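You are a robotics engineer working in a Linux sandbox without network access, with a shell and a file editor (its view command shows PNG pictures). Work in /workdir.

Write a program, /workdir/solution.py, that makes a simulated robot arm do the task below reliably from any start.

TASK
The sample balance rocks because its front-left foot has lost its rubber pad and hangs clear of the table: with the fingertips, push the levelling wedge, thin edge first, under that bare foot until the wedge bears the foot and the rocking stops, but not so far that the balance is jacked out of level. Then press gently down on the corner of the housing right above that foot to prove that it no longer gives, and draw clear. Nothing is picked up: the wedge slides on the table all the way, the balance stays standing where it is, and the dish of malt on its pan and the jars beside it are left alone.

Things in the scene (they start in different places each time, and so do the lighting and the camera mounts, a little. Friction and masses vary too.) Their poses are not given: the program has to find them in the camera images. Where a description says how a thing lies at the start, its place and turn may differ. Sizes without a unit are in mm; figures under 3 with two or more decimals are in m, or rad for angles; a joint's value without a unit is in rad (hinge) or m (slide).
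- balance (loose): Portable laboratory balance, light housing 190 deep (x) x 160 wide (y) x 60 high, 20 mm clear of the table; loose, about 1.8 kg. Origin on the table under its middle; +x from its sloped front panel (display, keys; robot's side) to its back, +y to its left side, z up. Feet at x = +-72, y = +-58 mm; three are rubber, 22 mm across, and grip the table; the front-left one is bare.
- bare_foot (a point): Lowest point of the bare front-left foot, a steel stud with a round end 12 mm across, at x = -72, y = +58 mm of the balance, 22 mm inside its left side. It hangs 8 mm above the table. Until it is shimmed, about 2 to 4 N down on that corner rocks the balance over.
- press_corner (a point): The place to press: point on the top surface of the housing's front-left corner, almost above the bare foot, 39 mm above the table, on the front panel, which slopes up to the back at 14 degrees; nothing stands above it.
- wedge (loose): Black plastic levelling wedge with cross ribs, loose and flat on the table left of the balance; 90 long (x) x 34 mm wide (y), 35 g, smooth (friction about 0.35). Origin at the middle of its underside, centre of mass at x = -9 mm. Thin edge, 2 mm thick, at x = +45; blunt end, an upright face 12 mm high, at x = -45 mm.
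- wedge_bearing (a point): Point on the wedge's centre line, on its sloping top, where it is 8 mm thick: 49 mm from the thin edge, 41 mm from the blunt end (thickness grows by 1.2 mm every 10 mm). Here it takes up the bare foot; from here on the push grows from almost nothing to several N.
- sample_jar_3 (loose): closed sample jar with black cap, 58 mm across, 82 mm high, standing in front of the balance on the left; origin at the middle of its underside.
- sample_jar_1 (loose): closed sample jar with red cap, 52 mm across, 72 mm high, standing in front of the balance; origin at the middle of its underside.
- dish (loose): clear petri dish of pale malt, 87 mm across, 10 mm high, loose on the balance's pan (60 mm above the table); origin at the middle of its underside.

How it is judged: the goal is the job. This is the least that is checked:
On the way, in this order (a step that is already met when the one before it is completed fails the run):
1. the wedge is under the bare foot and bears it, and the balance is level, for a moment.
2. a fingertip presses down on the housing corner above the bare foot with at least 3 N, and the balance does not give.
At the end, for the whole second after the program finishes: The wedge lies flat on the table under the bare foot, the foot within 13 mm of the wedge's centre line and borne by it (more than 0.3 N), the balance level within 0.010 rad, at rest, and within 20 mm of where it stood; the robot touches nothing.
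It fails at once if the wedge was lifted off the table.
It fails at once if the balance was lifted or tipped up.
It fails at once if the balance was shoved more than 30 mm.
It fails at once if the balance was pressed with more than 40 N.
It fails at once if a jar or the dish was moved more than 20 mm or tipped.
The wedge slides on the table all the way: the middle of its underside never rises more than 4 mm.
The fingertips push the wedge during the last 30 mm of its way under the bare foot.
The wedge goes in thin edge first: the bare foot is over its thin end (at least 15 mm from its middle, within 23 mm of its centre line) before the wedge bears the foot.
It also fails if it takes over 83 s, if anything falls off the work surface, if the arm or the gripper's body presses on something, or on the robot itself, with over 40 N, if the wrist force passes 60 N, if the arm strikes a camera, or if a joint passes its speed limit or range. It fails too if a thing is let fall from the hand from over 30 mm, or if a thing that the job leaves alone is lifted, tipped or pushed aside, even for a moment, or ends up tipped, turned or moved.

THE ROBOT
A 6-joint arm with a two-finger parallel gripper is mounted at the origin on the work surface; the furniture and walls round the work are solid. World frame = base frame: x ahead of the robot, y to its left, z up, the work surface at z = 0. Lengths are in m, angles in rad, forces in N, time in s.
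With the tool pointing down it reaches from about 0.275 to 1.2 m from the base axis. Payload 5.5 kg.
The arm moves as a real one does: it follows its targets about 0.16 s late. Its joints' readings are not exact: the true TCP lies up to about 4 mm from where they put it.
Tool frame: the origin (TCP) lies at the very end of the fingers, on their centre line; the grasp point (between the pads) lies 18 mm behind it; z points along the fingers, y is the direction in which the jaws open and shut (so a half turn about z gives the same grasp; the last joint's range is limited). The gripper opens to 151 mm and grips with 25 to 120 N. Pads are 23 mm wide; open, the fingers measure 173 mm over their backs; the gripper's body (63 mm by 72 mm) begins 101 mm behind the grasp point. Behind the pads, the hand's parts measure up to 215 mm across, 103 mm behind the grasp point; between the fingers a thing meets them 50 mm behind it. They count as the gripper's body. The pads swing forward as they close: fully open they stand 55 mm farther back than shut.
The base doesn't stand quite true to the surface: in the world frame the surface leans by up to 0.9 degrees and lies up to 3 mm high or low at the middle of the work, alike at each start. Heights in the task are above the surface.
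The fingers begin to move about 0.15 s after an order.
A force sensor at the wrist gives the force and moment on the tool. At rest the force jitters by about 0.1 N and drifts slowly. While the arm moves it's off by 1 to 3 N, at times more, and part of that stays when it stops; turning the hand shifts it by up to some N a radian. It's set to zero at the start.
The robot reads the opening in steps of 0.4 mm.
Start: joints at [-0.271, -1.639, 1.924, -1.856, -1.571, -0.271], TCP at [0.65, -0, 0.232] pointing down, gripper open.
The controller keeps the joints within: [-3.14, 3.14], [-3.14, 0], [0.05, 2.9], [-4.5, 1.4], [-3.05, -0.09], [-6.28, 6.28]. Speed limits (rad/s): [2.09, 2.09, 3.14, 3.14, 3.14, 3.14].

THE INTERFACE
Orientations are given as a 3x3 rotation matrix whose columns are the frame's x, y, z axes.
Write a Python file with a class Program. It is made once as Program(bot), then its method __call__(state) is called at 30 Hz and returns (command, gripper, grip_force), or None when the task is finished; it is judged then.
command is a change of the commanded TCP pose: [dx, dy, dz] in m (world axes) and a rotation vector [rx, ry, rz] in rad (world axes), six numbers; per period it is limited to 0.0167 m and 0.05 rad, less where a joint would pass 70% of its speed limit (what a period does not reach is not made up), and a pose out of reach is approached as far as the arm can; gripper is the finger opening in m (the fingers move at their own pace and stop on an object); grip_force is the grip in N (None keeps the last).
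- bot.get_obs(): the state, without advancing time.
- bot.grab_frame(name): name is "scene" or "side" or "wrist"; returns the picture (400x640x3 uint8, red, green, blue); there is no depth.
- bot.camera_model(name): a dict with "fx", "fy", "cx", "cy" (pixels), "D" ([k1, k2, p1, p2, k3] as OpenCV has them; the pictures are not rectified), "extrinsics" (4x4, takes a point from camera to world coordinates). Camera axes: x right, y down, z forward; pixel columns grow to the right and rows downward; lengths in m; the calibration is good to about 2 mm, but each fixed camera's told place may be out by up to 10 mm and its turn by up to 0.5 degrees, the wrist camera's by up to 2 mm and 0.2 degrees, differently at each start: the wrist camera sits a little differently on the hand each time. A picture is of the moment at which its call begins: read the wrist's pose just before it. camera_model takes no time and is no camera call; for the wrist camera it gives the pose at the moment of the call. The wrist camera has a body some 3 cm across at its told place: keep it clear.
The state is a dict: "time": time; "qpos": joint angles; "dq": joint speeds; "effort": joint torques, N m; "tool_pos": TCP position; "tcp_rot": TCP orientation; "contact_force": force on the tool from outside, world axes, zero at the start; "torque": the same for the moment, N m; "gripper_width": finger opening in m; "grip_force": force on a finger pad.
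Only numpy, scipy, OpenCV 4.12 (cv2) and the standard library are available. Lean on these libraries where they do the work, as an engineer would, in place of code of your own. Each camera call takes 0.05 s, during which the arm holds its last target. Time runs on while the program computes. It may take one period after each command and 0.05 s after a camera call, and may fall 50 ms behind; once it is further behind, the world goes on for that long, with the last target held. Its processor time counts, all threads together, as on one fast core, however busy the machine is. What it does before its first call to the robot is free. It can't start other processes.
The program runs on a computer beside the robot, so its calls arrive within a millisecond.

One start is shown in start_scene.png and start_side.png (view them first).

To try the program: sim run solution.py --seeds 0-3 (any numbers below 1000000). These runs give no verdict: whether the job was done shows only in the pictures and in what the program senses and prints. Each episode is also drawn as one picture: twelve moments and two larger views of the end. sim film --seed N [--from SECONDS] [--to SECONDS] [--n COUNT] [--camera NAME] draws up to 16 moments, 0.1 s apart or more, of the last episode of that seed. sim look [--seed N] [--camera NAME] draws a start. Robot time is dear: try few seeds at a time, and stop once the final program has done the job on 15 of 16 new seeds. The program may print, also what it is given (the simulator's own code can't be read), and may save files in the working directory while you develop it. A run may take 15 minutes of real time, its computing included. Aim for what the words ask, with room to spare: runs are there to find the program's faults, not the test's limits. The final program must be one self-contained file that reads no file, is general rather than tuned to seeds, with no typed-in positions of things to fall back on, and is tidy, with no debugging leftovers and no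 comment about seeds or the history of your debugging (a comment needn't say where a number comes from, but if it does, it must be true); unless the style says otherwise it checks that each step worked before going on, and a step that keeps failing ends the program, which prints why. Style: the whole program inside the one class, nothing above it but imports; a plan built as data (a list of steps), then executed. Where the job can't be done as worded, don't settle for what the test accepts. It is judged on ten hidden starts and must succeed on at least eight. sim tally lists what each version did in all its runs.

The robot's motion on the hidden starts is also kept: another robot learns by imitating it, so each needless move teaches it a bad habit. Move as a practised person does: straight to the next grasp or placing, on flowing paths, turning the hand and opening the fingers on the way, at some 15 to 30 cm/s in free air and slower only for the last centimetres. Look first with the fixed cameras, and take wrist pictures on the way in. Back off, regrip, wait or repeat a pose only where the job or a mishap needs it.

View /workdir/start_scene.png

View /workdir/start_side.png

```bash
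cd /workdir; ls -la; sim --help; nproc; python3 -c "import cv2,scipy,numpy;print(cv2.__version__,scipy.__version__,numpy.__version__)"
```

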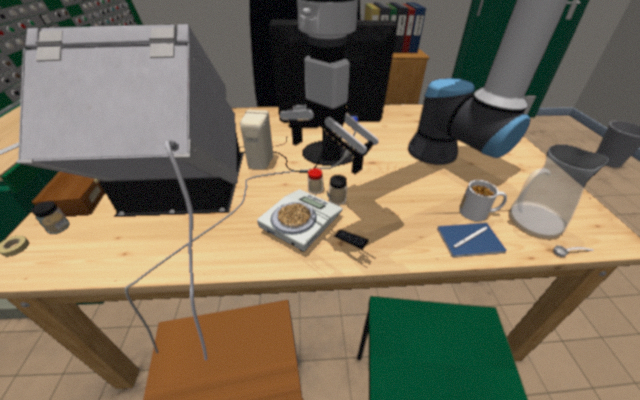

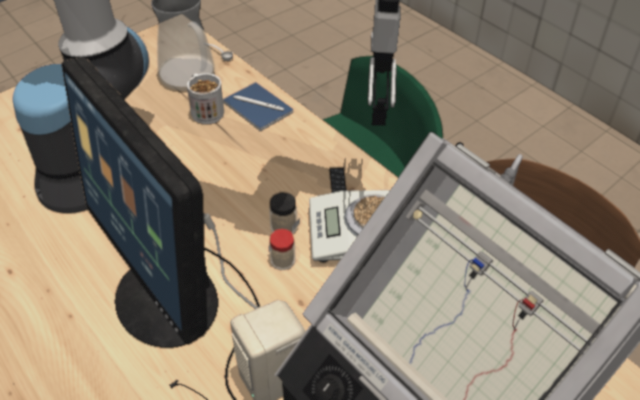

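```text
total 732
drwxr-xr-x  3 agent agent   4096 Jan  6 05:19 .
drwxr-xr-x 23 root  root    4096 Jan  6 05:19 ..
drwxr-xr-x  2 agent agent   4096 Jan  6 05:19 pics
-rw-r--r--  1 agent agent 427686 Jan  1  1970 start_scene.png
-rw-r--r--  1 agent agent 305280 Jan  1  1970 start_side.png
usage: sim [-h] {run,look,film,tally} ...

positional arguments:
  {run,look,film,tally}

options:
  -h, --help            show this help message and exit
4
4.12.0 1.16.1 2.3.5
```

```bash
cd /workdir; sim run --help; sim look --help; sim film --help; ls pics; sim look --seed 1 --camera wrist; sim look --seed 2; ls pics
```

```text
usage: sim run [-h] [--seeds SEEDS] [--film] program

positional arguments:
  program

options:
  -h, --help     show this help message and exit
  --seeds SEEDS
  --film
usage: sim look [-h] [--seed SEED] [--camera CAMERA]

options:
  -h, --help       show this help message and exit
  --seed SEED
  --camera CAMERA
usage: sim film [-h] [--seed SEED] [--from START] [--to STOP] [--n N]
                [--camera CAMERA]

options:
  -h, --help       show this help message and exit
  --seed SEED
  --from START
  --to STOP
  --n N
  --camera CAMERA
picture: /workdir/pics/look_1.png
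picture: /workdir/pics/look_2.png
look_1.png
look_2.png
```

View /workdir/pics/look_1.png

View /workdir/pics/look_2.png

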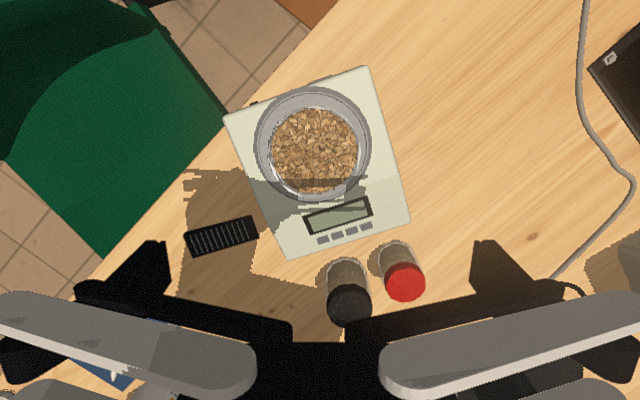

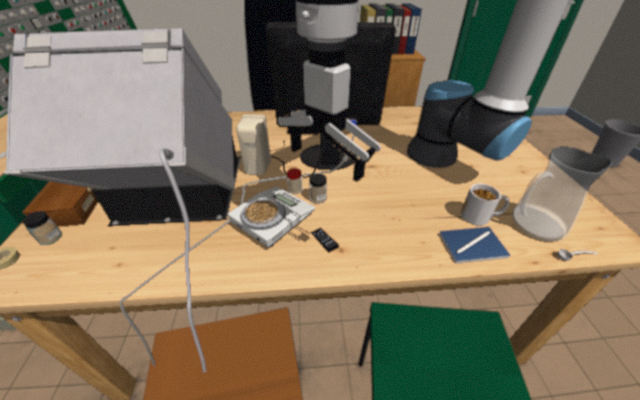

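```bash
cd /workdir; mkdir -p data; cat > probe.py <<'E'
import numpy as np, pickle, os, cv2, time
class Program:
    def __init__(s,bot): s.bot=bot
    def __call__(s,st):
        d={'st':st}
        for c in ('wrist','scene','side'):
            d[c]=(s.bot.camera_model(c),s.bot.grab_frame(c))
        n='data/p_%d.pkl'%(time.time()*1000)
        pickle.dump(d,open(n,'wb')); print(n)
        return None
E
time sim run probe.py --seeds 0-7; ls data
```

```text
seed 0: ran (1.45 s)
  peaks (forces smoothed over 0.04 s; joint_speed as a share of its limit): {'wrist_N': 0.04, 'joint_speed': 0.0}
  printed:
    data/p_1799212791161.pkl
seed 1: ran (1.45 s)
  peaks (forces smoothed over 0.04 s; joint_speed as a share of its limit): {'wrist_N': 0.04, 'joint_speed': 0.0}
  printed:
    data/p_1799212789719.pkl
seed 2: ran (1.45 s)
  peaks (forces smoothed over 0.04 s; joint_speed as a share of its limit): {'wrist_N': 0.04, 'joint_speed': 0.0}
  printed:
    data/p_1799212790238.pkl
seed 3: ran (1.45 s)
  peaks (forces smoothed over 0.04 s; joint_speed as a share of its limit): {'wrist_N': 0.04, 'joint_speed': 0.0}
  printed:
    data/p_1799212791121.pkl
seed 4: ran (1.45 s)
  peaks (forces smoothed over 0.04 s; joint_speed as a share of its limit): {'wrist_N': 0.04, 'joint_speed': 0.0}
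  printed:
    data/p_1799212794917.pkl
seed 5: ran (1.45 s)
  peaks (forces smoothed over 0.04 s; joint_speed as a share of its limit): {'wrist_N': 0.04, 'joint_speed': 0.0}
  printed:
    data/p_1799212795501.pkl
seed 6: ran (1.45 s)
  peaks (forces smoothed over 0.04 s; joint_speed as a share of its limit): {'wrist_N': 0.04, 'joint_speed': 0.0}
  printed:
    data/p_1799212796198.pkl
seed 7: ran (1.45 s)
  peaks (forces smoothed over 0.04 s; joint_speed as a share of its limit): {'wrist_N': 0.04, 'joint_speed': 0.0}
  printed:
    data/p_1799212796361.pkl
8 run
p_1799212789719.pkl
p_1799212790238.pkl
p_1799212791121.pkl
p_1799212791161.pkl
p_1799212794917.pkl
p_1799212795501.pkl
p_1799212796198.pkl
p_1799212796361.pkl

real	0m9.983s
user	0m0.026s
sys	0m0.004s
```

```bash
cd /workdir/data; i=0; for n in 791161 789719 790238 791121 794917 795501 796198 796361; do mv p_1799212$n.pkl s$i.pkl; i=$((i+1)); done; cd ..; python3 - <<'E'
import pickle,numpy as np,cv2
np.set_printoptions(precision=4,suppress=True)
D=[pickle.load(open(f'data/s{i}.pkl','rb')) for i in range(8)]
print(D[0]['st'])
for d in D[:2]:
  for c in ('wrist','scene','side'): print(c,d[c][0])
for c in ('wrist','scene','side'):
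    cv2.imwrite(f'pics/m_{c}.png',np.vstack([np.hstack([d[c][1] for d in D[k:k+2]]) for k in (0,2,4,6)])[...,::-1])
E
```

View /workdir/pics/m_wrist.png

View /workdir/pics/m_scene.png

```text
{'time': 0.0, 'qpos': array([-0.271 , -1.6387,  1.9242, -1.8563, -1.5708, -0.271 ]), 'dq': array([ 0.0009, -0.0006, -0.0022, -0.0004, -0.0023,  0.0001]), 'effort': array([ -0.3491, -40.6465, -47.1274,  -4.5186,  -0.0198,   0.0023]), 'tool_pos': array([ 0.65 , -0.   ,  0.232]), 'tcp_rot': array([[ 1.,  0., -0.],
       [ 0., -1., -0.],
       [-0.,  0., -1.]]), 'contact_force': array([0., 0., 0.]), 'torque': array([-0.    , -0.0007,  0.0004]), 'grip_force': 0.0, 'gripper_width': 0.150822}
wrist {'fx': 379.53838478681115, 'fy': 379.53838478681115, 'cx': 322.48166878239726, 'cy': 200.12154941474236, 'D': array([-0.0143,  0.    ,  0.    ,  0.    ,  0.    ]), 'extrinsics': array([[ 0.0001, -0.941 , -0.3385,  0.7414],
       [-1.    ,  0.0001, -0.0005, -0.    ],
       [ 0.0005,  0.3385, -0.941 ,  0.4544],
       [ 0.    ,  0.    ,  0.    ,  1.    ]])}
scene {'fx': 303.3575279565236, 'fy': 303.3575279565236, 'cx': 323.4726783266031, 'cy': 200.8071861335909, 'D': array([-0.0259,  0.    ,  0.    ,  0.    ,  0.    ]), 'extrinsics': array([[-0.6147,  0.5022, -0.6082,  1.047 ],
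       [ 0.7887,  0.3848, -0.4794,  0.3272],
       [-0.0067, -0.7744, -0.6326,  0.6117],
       [ 0.    ,  0.    ,  0.    ,  1.    ]])}
side {'fx': 662.3299324629154, 'fy': 662.3299324629154, 'cx': 323.6149427588617, 'cy': 200.0291584528925, 'D': array([-0.1715,  0.    ,  0.    ,  0.    ,  0.    ]), 'extrinsics': array([[ 0.9997,  0.0026, -0.0259,  0.5708],
       [ 0.02  , -0.7169,  0.6969, -0.9891],
       [-0.0168, -0.6972, -0.7167,  1.0049],
       [ 0.    ,  0.    ,  0.    ,  1.    ]])}
wrist {'fx': 379.53838478681115, 'fy': 379.53838478681115, 'cx': 322.48166878239726, 'cy': 200.12154941474236, 'D': array([-0.0143,  0.    ,  0.    ,  0.    ,  0.    ]), 'extrinsics': array([[ 0.0001, -0.941 , -0.3385,  0.7414],
       [-1.    ,  0.0001, -0.0005, -0.    ],
       [ 0.0005,  0.3385, -0.941 ,  0.4544],
       [ 0.    ,  0.    ,  0.    ,  1.    ]])}
scene {'fx': 303.3575279565236, 'fy': 303.3575279565236, 'cx': 323.4726783266031, 'cy': 200.8071861335909, 'D': array([-0.0259,  0.    ,  0.    ,  0.    ,  0.    ]), 'extrinsics': array([[-0.6411,  0.5028, -0.5798,  1.0649],
       [ 0.7674,  0.426 , -0.4791,  0.3468],
       [ 0.0061, -0.7522, -0.659 ,  0.6108],
       [ 0.    ,  0.    ,  0.    ,  1.    ]])}
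side {'fx': 662.3299324629154, 'fy': 662.3299324629154, 'cx': 323.6149427588617, 'cy': 200.0291584528925, 'D': array([-0.1715,  0.    ,  0.    ,  0.    ,  0.    ]), 'extrinsics': array([[ 0.999 ,  0.0286, -0.0351,  0.5884],
       [ 0.0448, -0.7372,  0.6742, -0.9847],
       [-0.0066, -0.6751, -0.7377,  1.0286],
       [ 0.    ,  0.    ,  0.    ,  1.    ]])}
```

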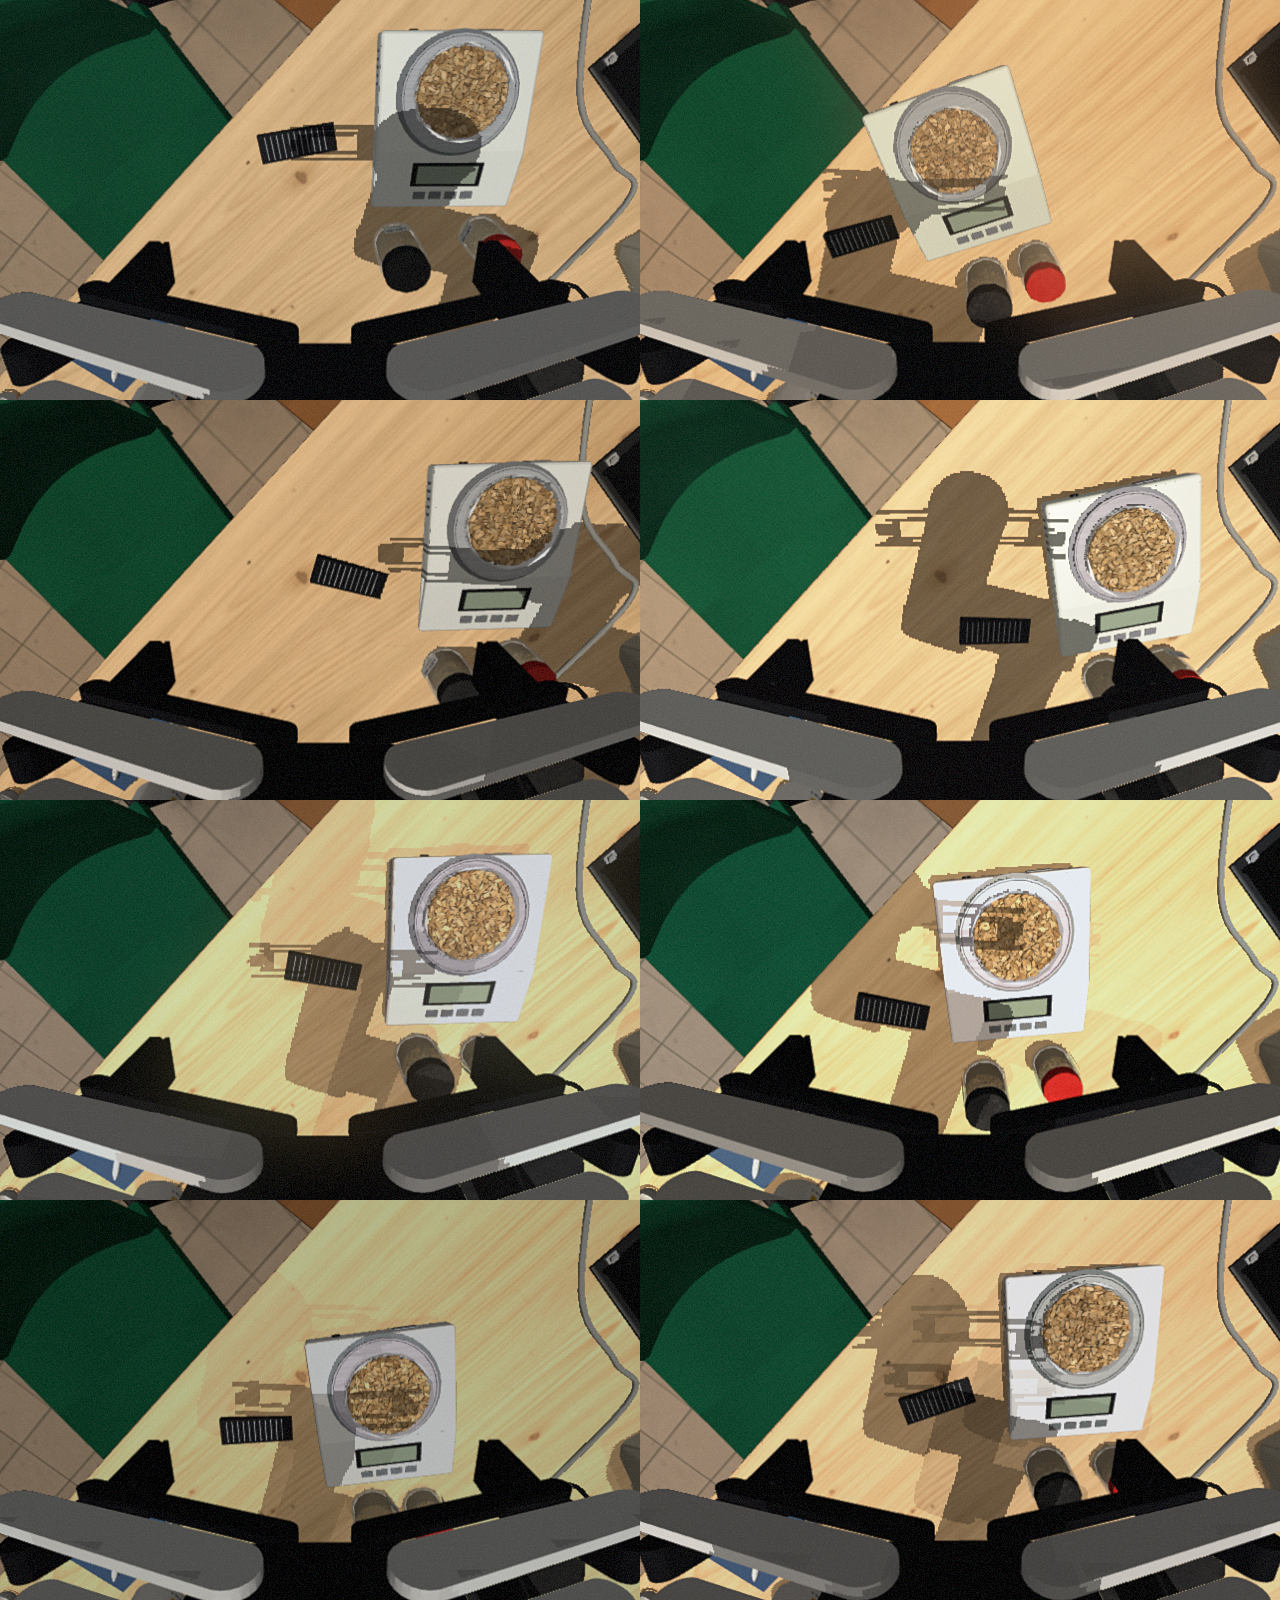

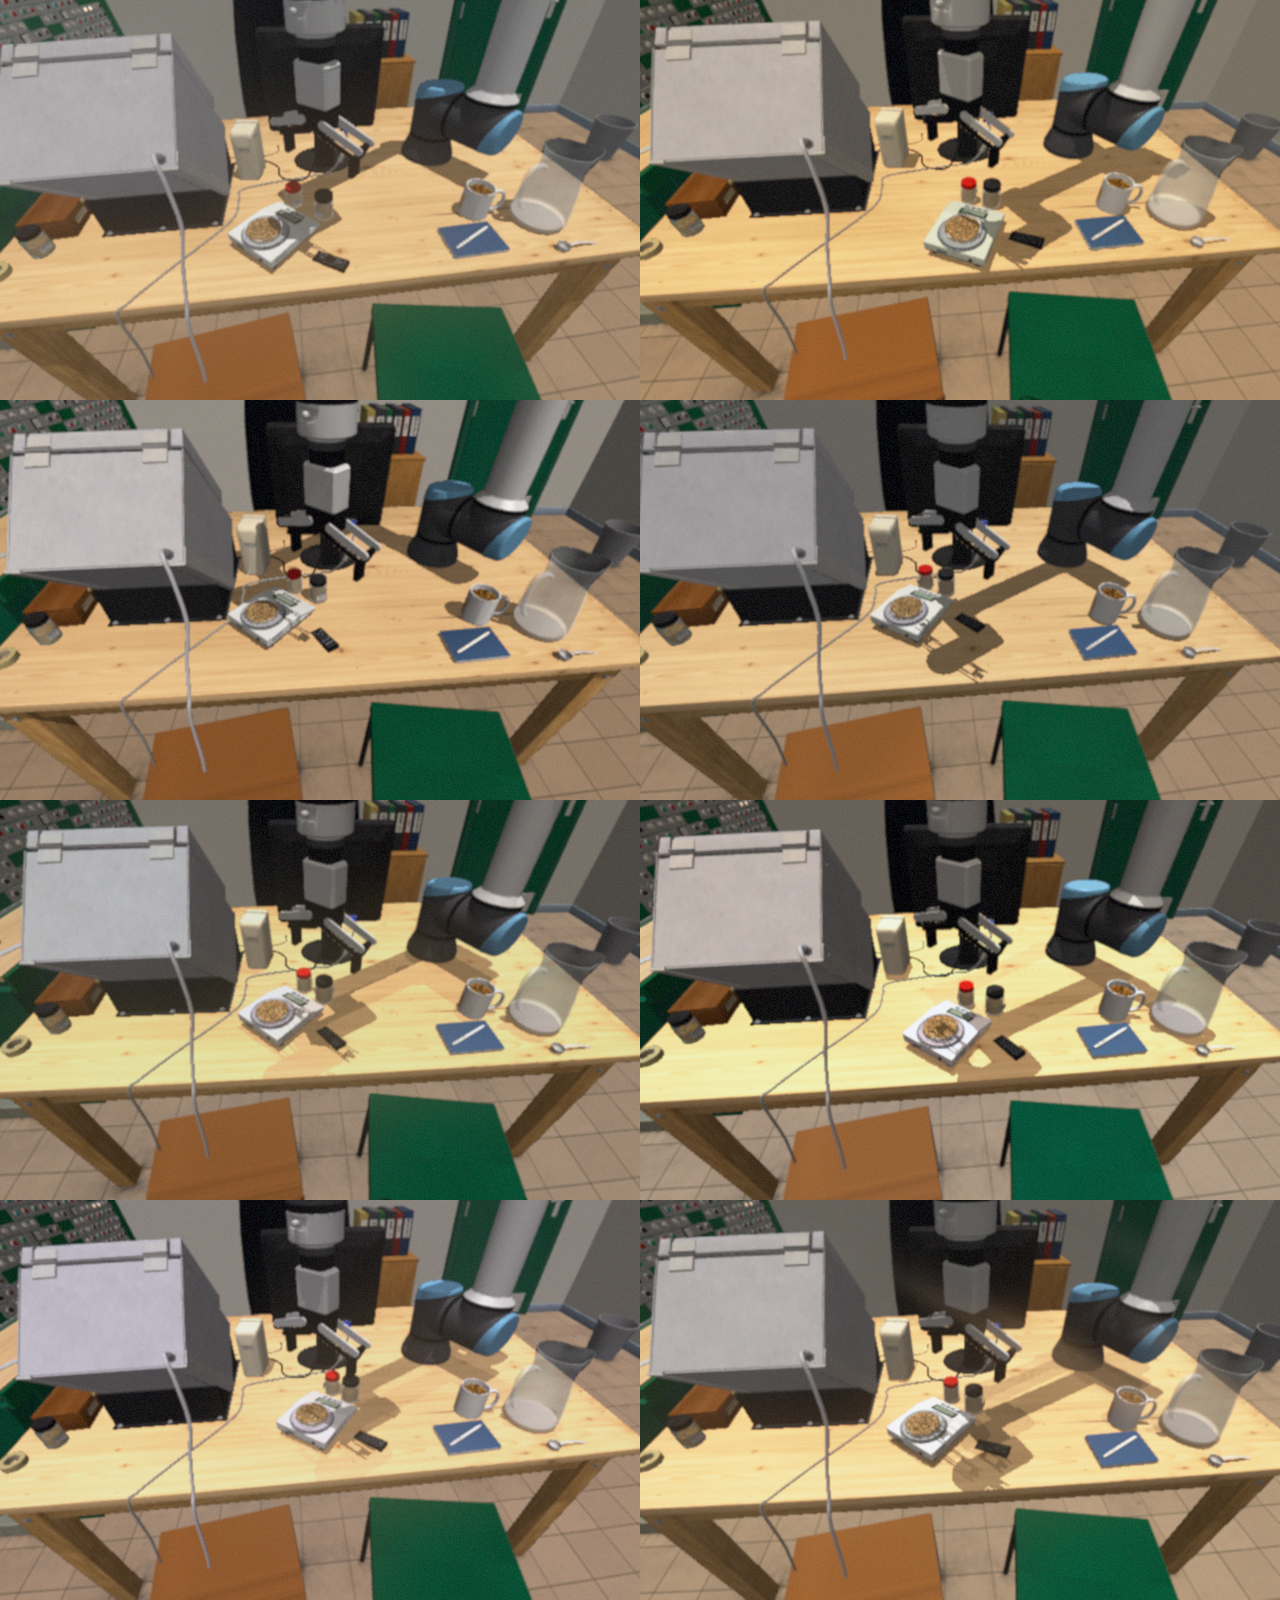

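```bash
cd /workdir; cat > util.py <<'E'
import pickle,numpy as np,cv2
np.set_printoptions(precision=4,suppress=True,linewidth=160)
def load(i): return pickle.load(open(f'data/s{i}.pkl','rb'))
def K(m): return np.array([[m['fx'],0,m['cx']],[0,m['fy'],m['cy']],[0,0,1]])
def proj(m,P):
    T=np.linalg.inv(m['extrinsics']); P=np.asarray(P,float)
    Q=P.reshape(-1,3)@T[:3,:3].T+T[:3,3]
    x=Q[:,:2]/Q[:,2:]; x=x*(1+m['D'][0]*(x**2).sum(1,keepdims=True))
    return (x*[m['fx'],m['fy']]+[m['cx'],m['cy']]).reshape(P.shape[:-1]+(2,))
def back(m,uv,z):
    x=cv2.undistortPoints(np.asarray(uv,float).reshape(-1,1,2),K(m),m['D']).reshape(-1,2)
    E=m['extrinsics']; d=np.c_[x,np.ones(len(x))]@E[:3,:3].T
    return E[:3,3]+d*((z-E[2,3])/d[:,2])[:,None]
def ortho(m,im,z,x0=.48,x1=.84,y0=-.3,y1=.2,r=.0007):
    X,Y=np.meshgrid(np.arange(x1,x0,-r),np.arange(y1,y0,-r),indexing='ij')
    uv=proj(m,np.stack([X,Y,X*0+z],-1)).astype(np.float32)
    return cv2.remap(im,uv[...,0],uv[...,1],cv2.INTER_CUBIC)
E
python3 - <<'E'
from util import *
o=[ortho(*load(i)['wrist'],0.04) for i in range(8)]
cv2.imwrite('pics/o.png',np.vstack([np.hstack(o[k:k+2]) for k in (0,2,4,6)])[...,::-1])
a=load(0)['wrist'][1][10:230,240:560]; b=load(6)['wrist'][1][100:320,190:510]
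cv2.imwrite('pics/z.png',cv2.resize(np.vstack([a,b]),None,fx=4,fy=4,interpolation=cv2.INTER_CUBIC)[...,::-1])
E
```

View /workdir/pics/o.png

View /workdir/pics/z.png

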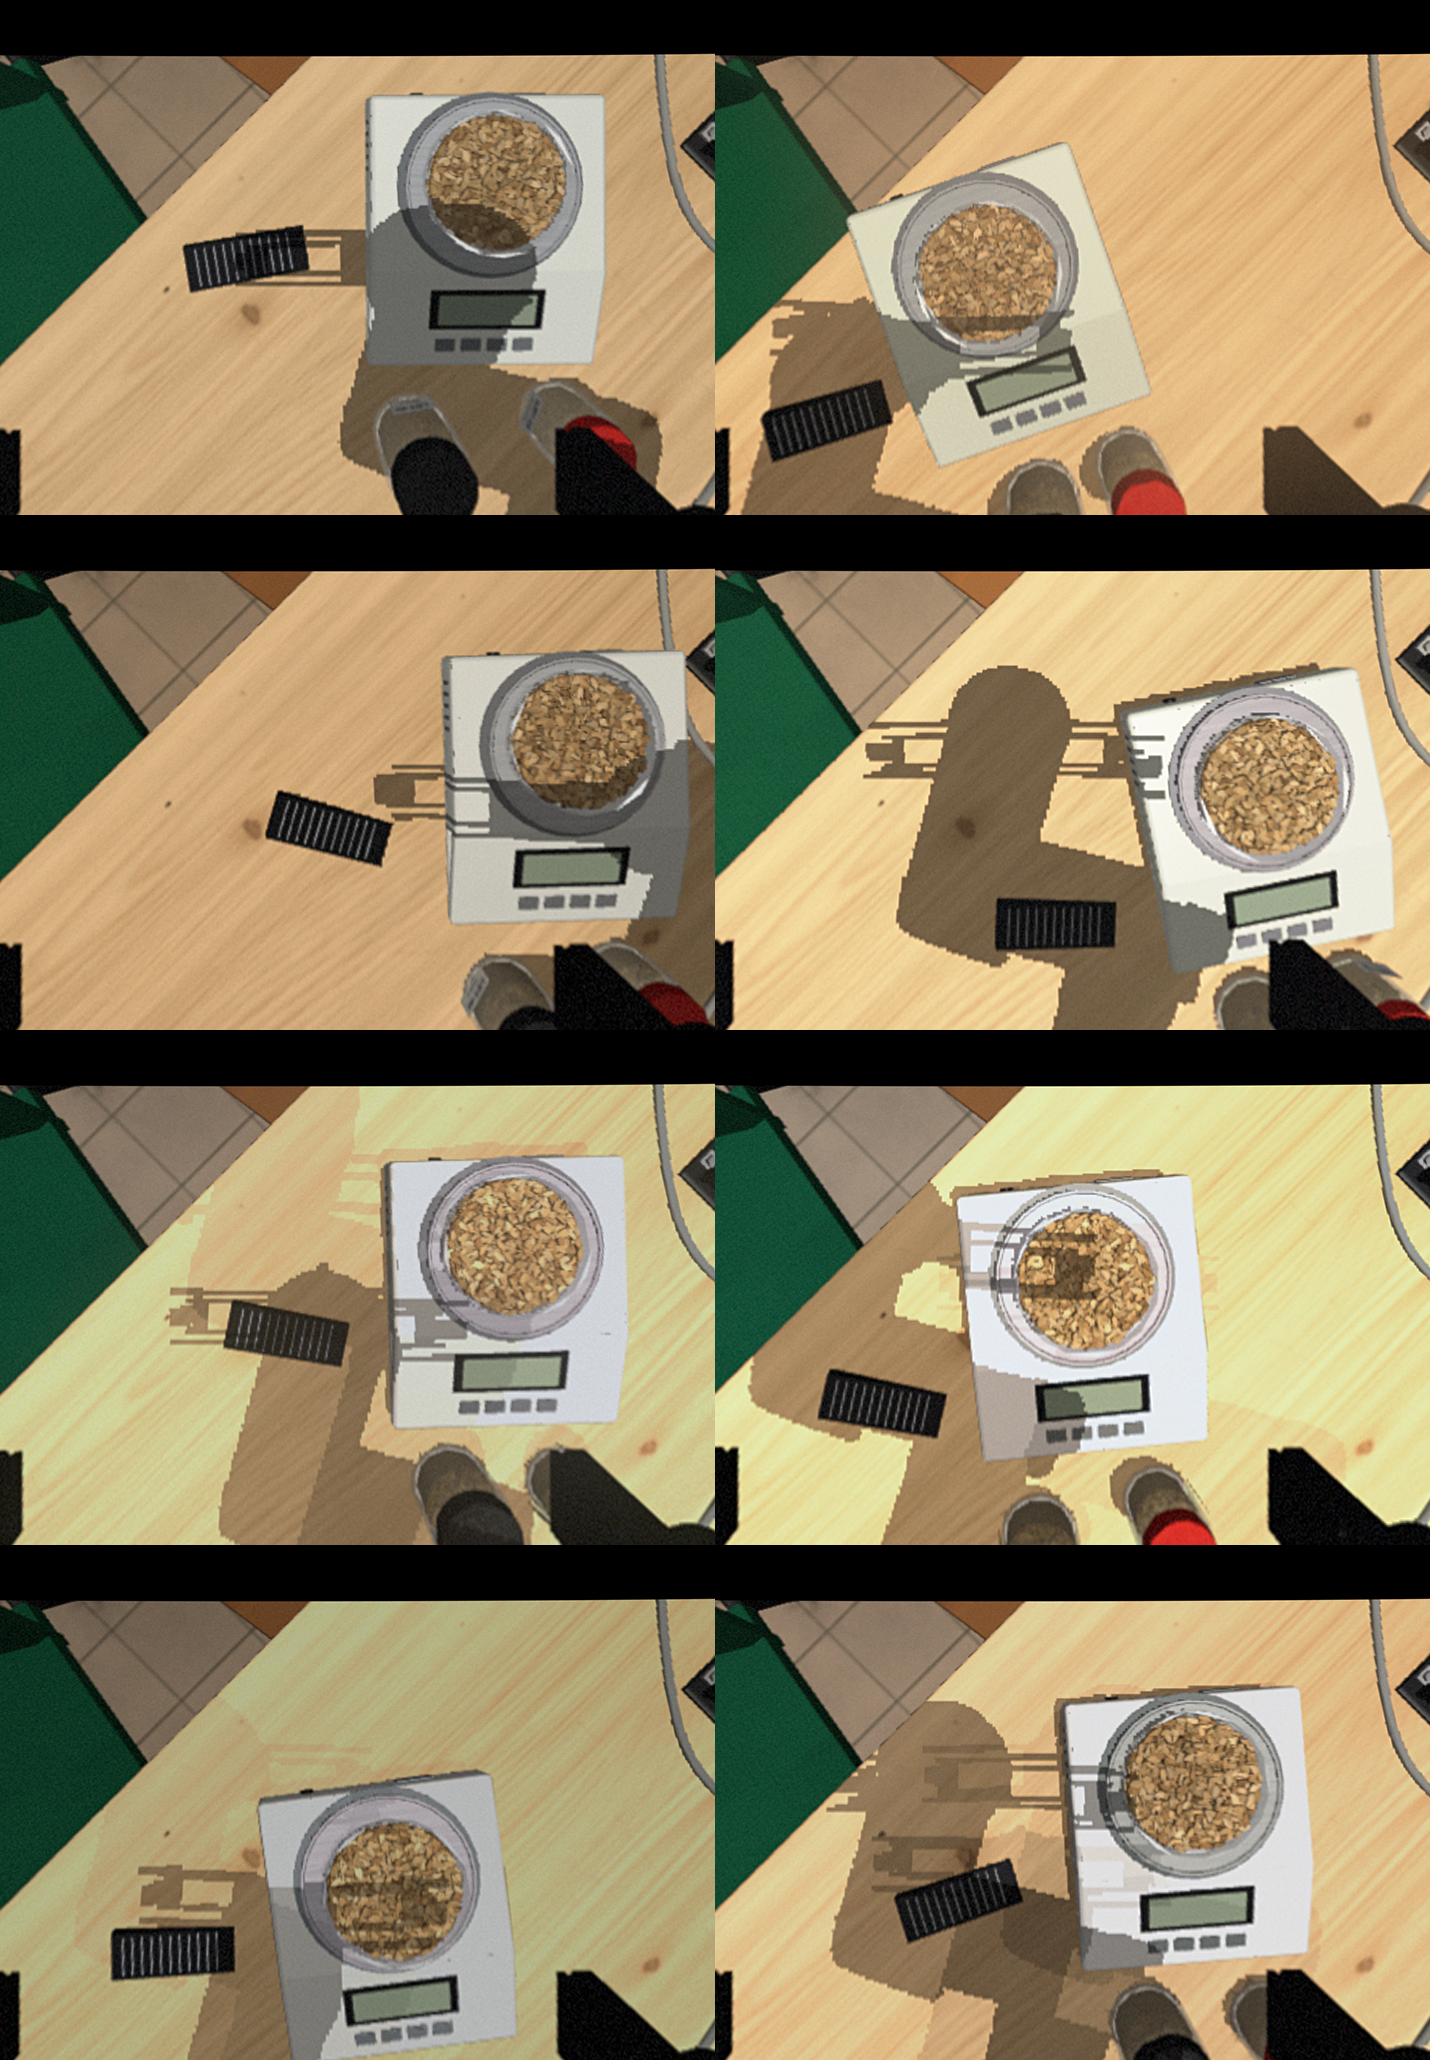

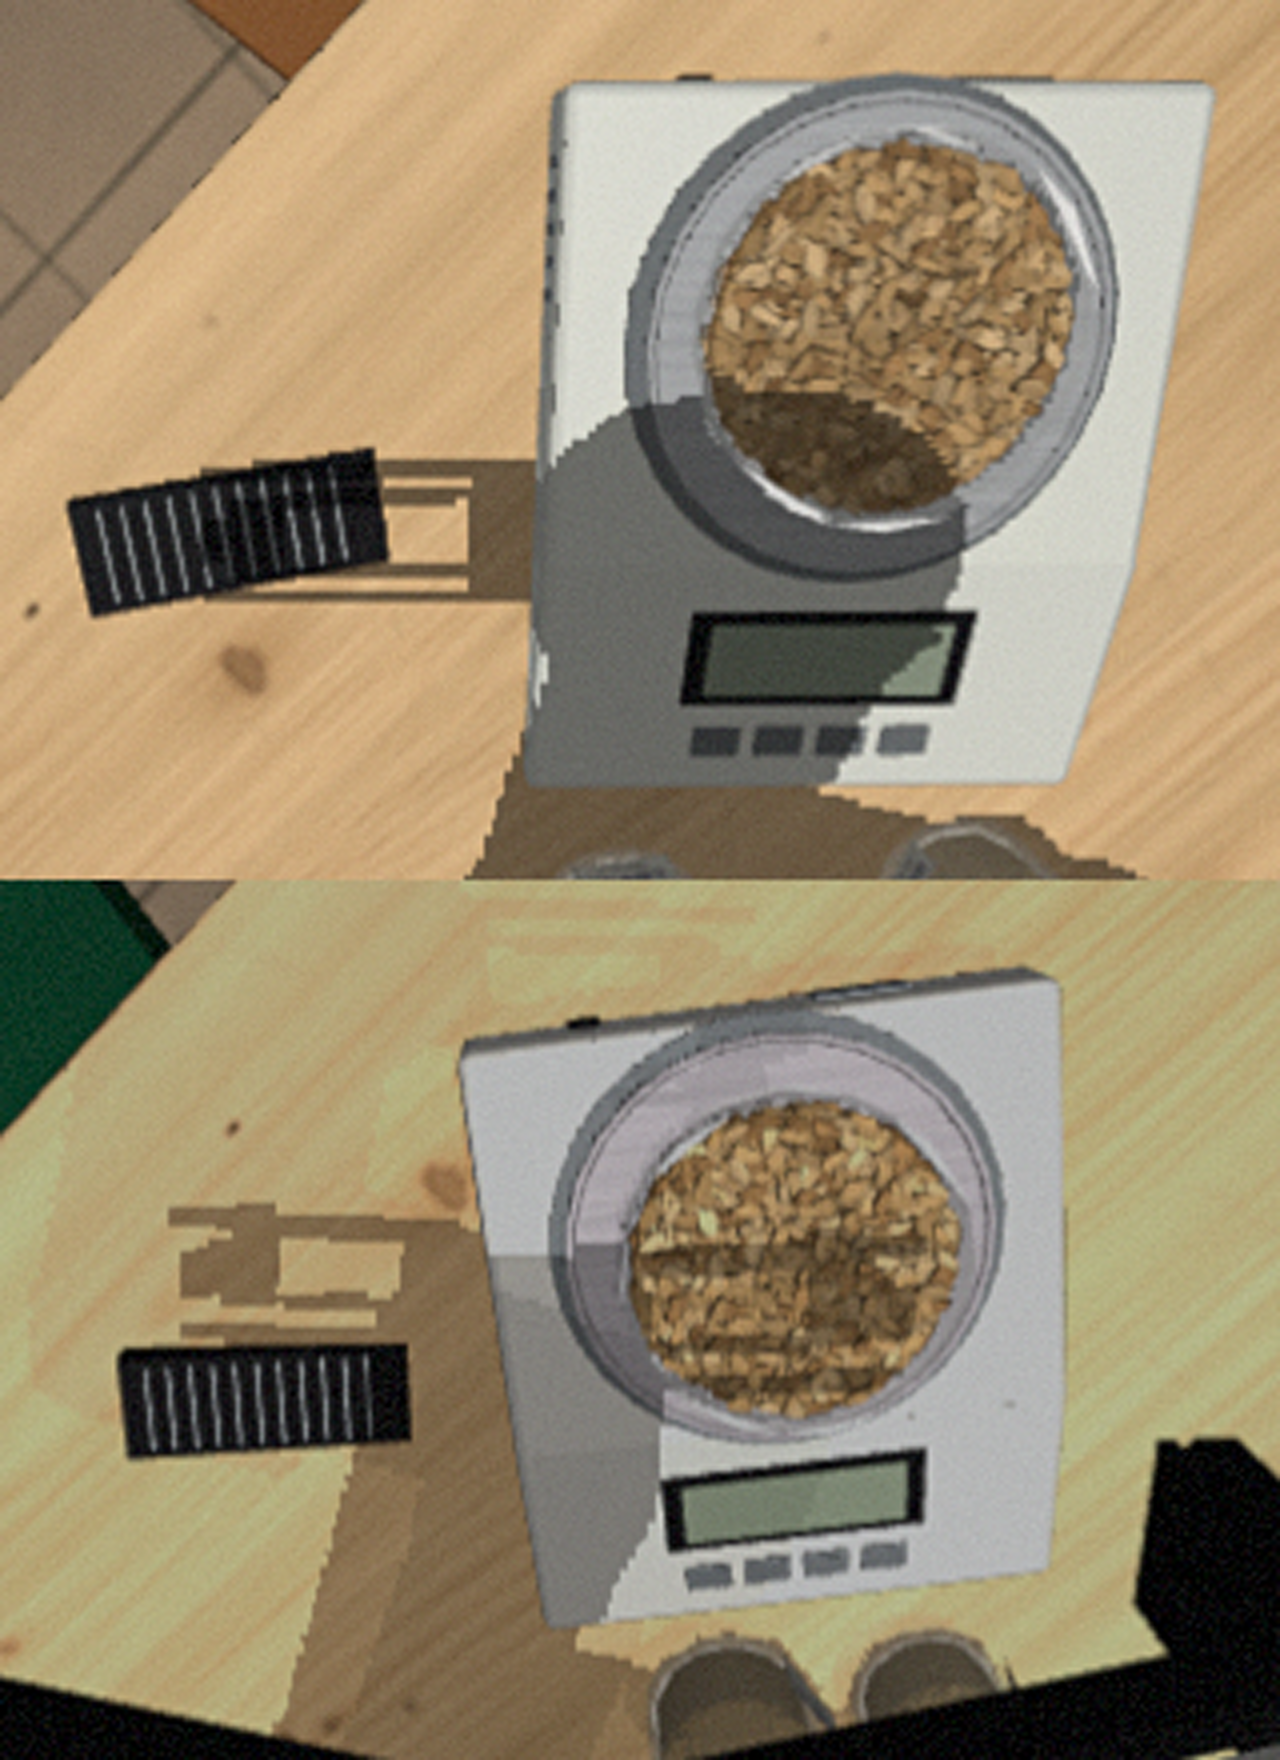

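```bash
cd /workdir; time (for s in $(seq 100 147); do echo $s; done | xargs -P4 -I{} sim look --seed {} --camera wrist >/dev/null); mkdir -p data/look; mv pics/look_1??.png data/look/; python3 - <<'E'
from util import *
im=[cv2.resize(cv2.imread(f'data/look/look_{i}.png')[:340,120:640],None,fx=.6,fy=.6,interpolation=cv2.INTER_AREA) for i in range(100,148)]
cv2.imwrite('pics/o.png',np.vstack([np.hstack(im[k:k+6]) for k in range(0,48,6)]))
E
```

View /workdir/pics/o.png

```text

real	0m31.728s
user	0m1.435s
sys	0m0.340s
mv: cannot stat 'pics/look_1??.png': No such file or directory
[ WARN:0@0.011] global loadsave.cpp:275 findDecoder imread_('data/look/look_100.png'): can't open/read file: check file path/integrity
Traceback (most recent call last):
  File "<stdin>", line 2, in <module>
TypeError: 'NoneType' object is not subscriptable
```

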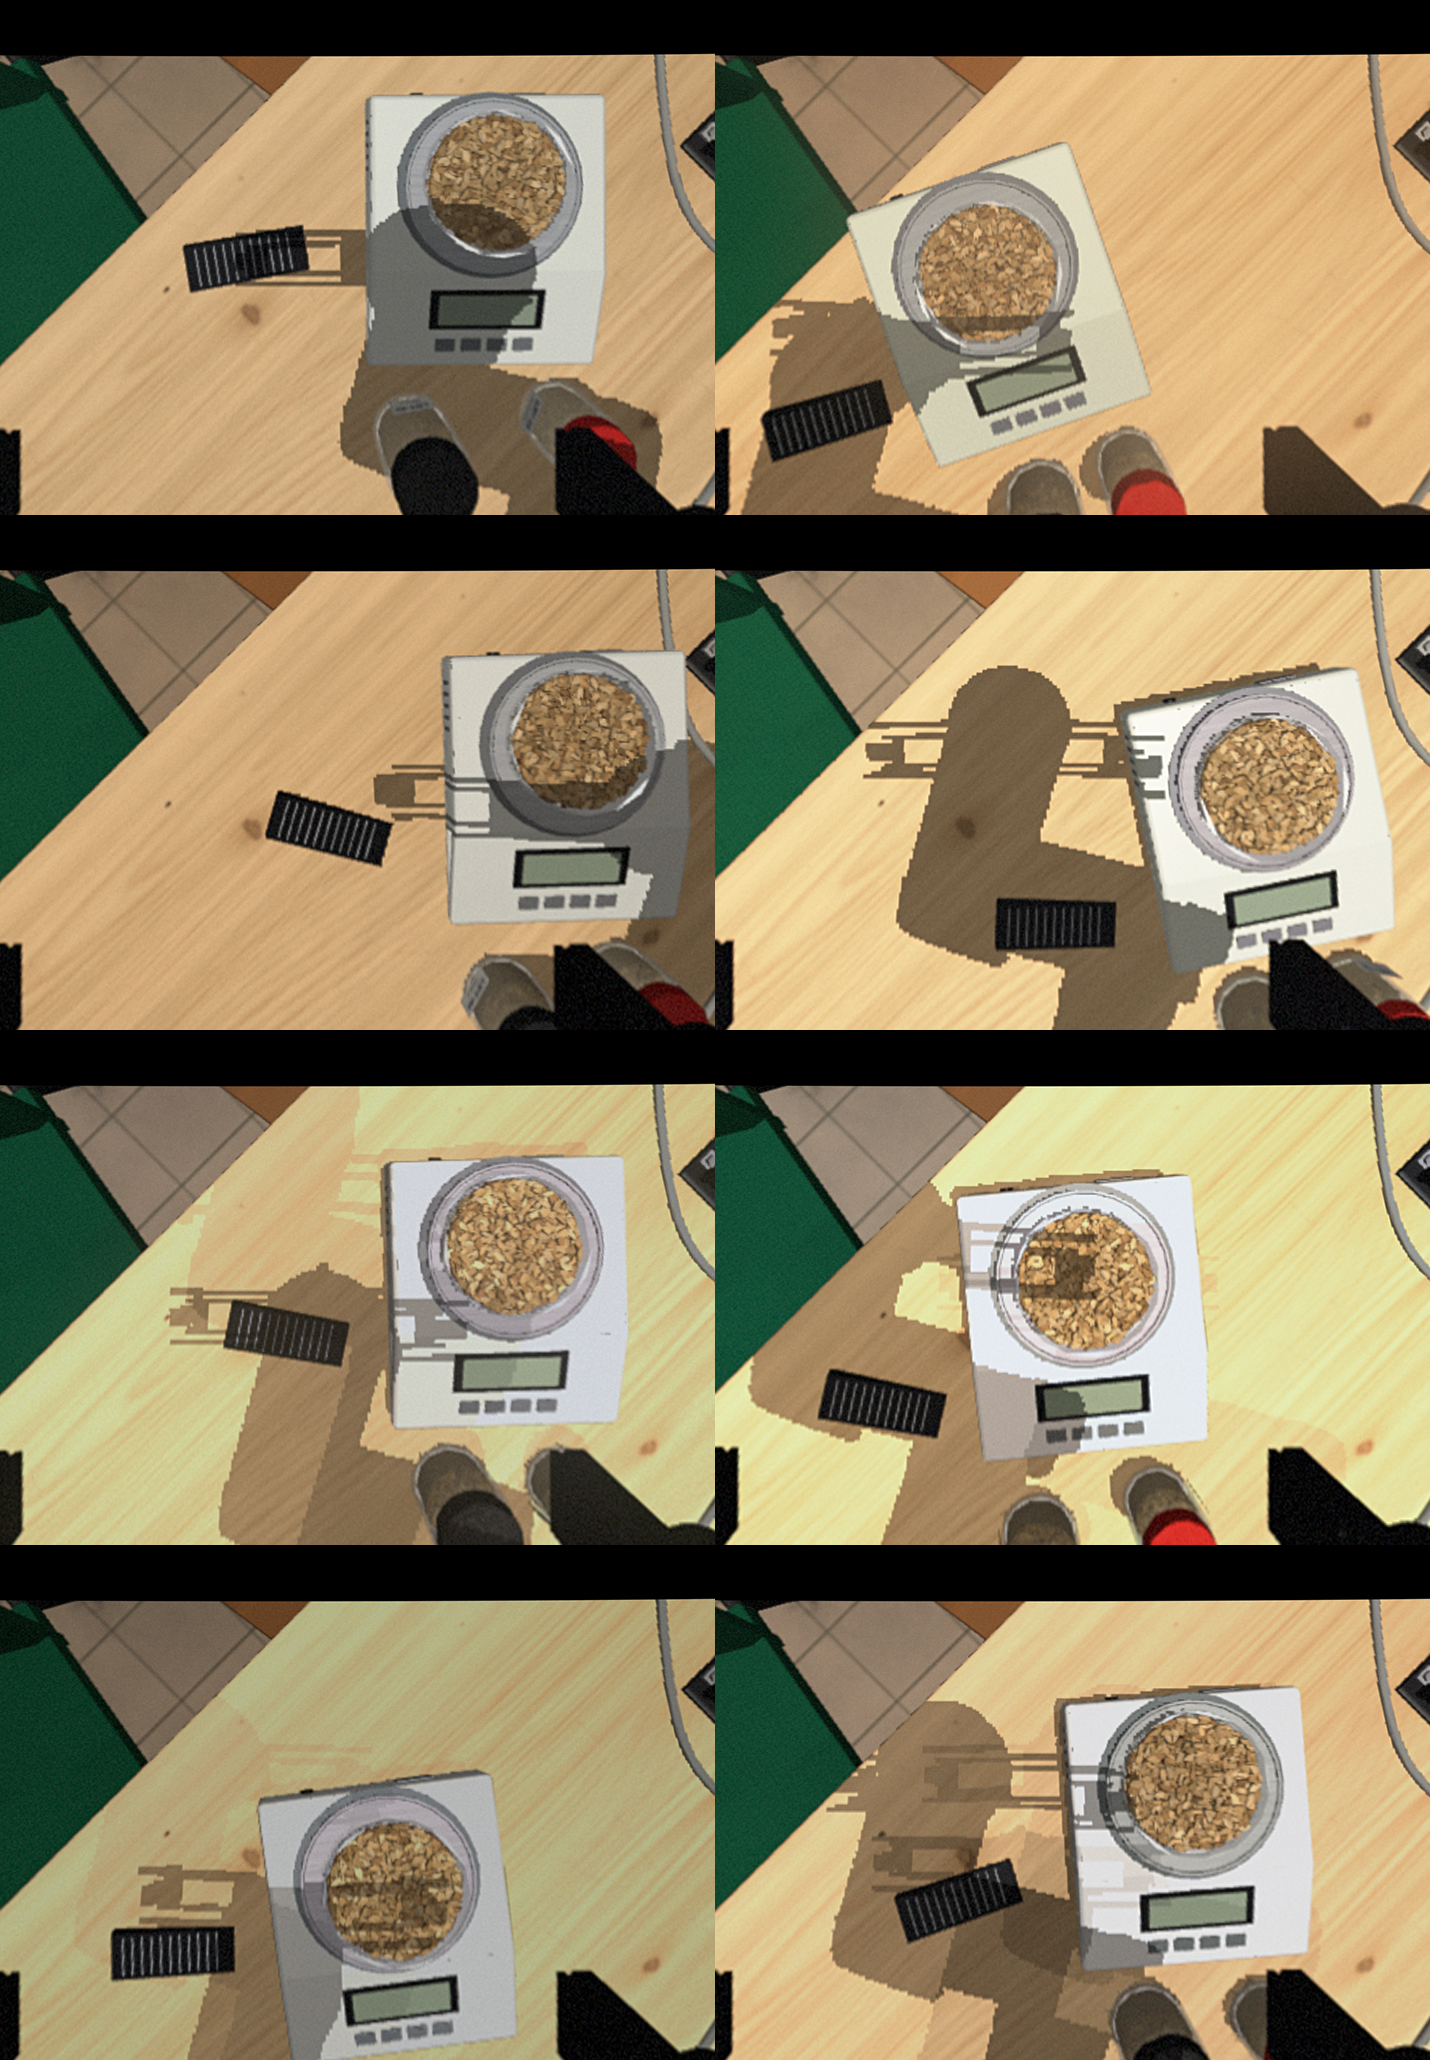

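```bash
cd /workdir; ls pics data/look; sim look --seed 100 --camera wrist; ls pics
```

```text
data/look:

pics:
look_1.png
look_10.png
look_11.png
look_12.png
look_13.png
look_14.png
look_15.png
look_16.png
look_17.png
look_18.png
look_19.png
look_2.png
look_20.png
look_21.png
look_22.png
look_23.png
look_24.png
look_25.png
look_26.png
look_27.png
look_28.png
look_29.png
look_3.png
look_30.png
look_31.png
look_32.png
look_33.png
look_34.png
look_35.png
look_36.png
look_37.png
look_38.png
look_39.png
look_4.png
look_40.png
look_41.png
look_42.png
look_43.png
look_44.png
look_45.png
look_46.png
look_47.png
look_48.png
look_49.png
look_5.png
look_50.png
look_6.png
look_7.png
look_8.png
look_9.png
m_scene.png
m_side.png
m_wrist.png
o.png
z.png
picture: /workdir/pics/look_51.png
look_1.png
look_10.png
look_11.png
look_12.png
look_13.png
look_14.png
look_15.png
look_16.png
look_17.png
look_18.png
look_19.png
look_2.png
look_20.png
look_21.png
look_22.png
look_23.png
look_24.png
look_25.png
look_26.png
look_27.png
look_28.png
look_29.png
look_3.png
look_30.png
look_31.png
look_32.png
look_33.png
look_34.png
look_35.png
look_36.png
look_37.png
look_38.png
look_39.png
look_4.png
look_40.png
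look_41.png
look_42.png
look_43.png
look_44.png
look_45.png
look_46.png
look_47.png
look_48.png
look_49.png
look_5.png
look_50.png
look_51.png
look_6.png
look_7.png
look_8.png
look_9.png
m_scene.png
m_side.png
m_wrist.png
o.png
z.png
```

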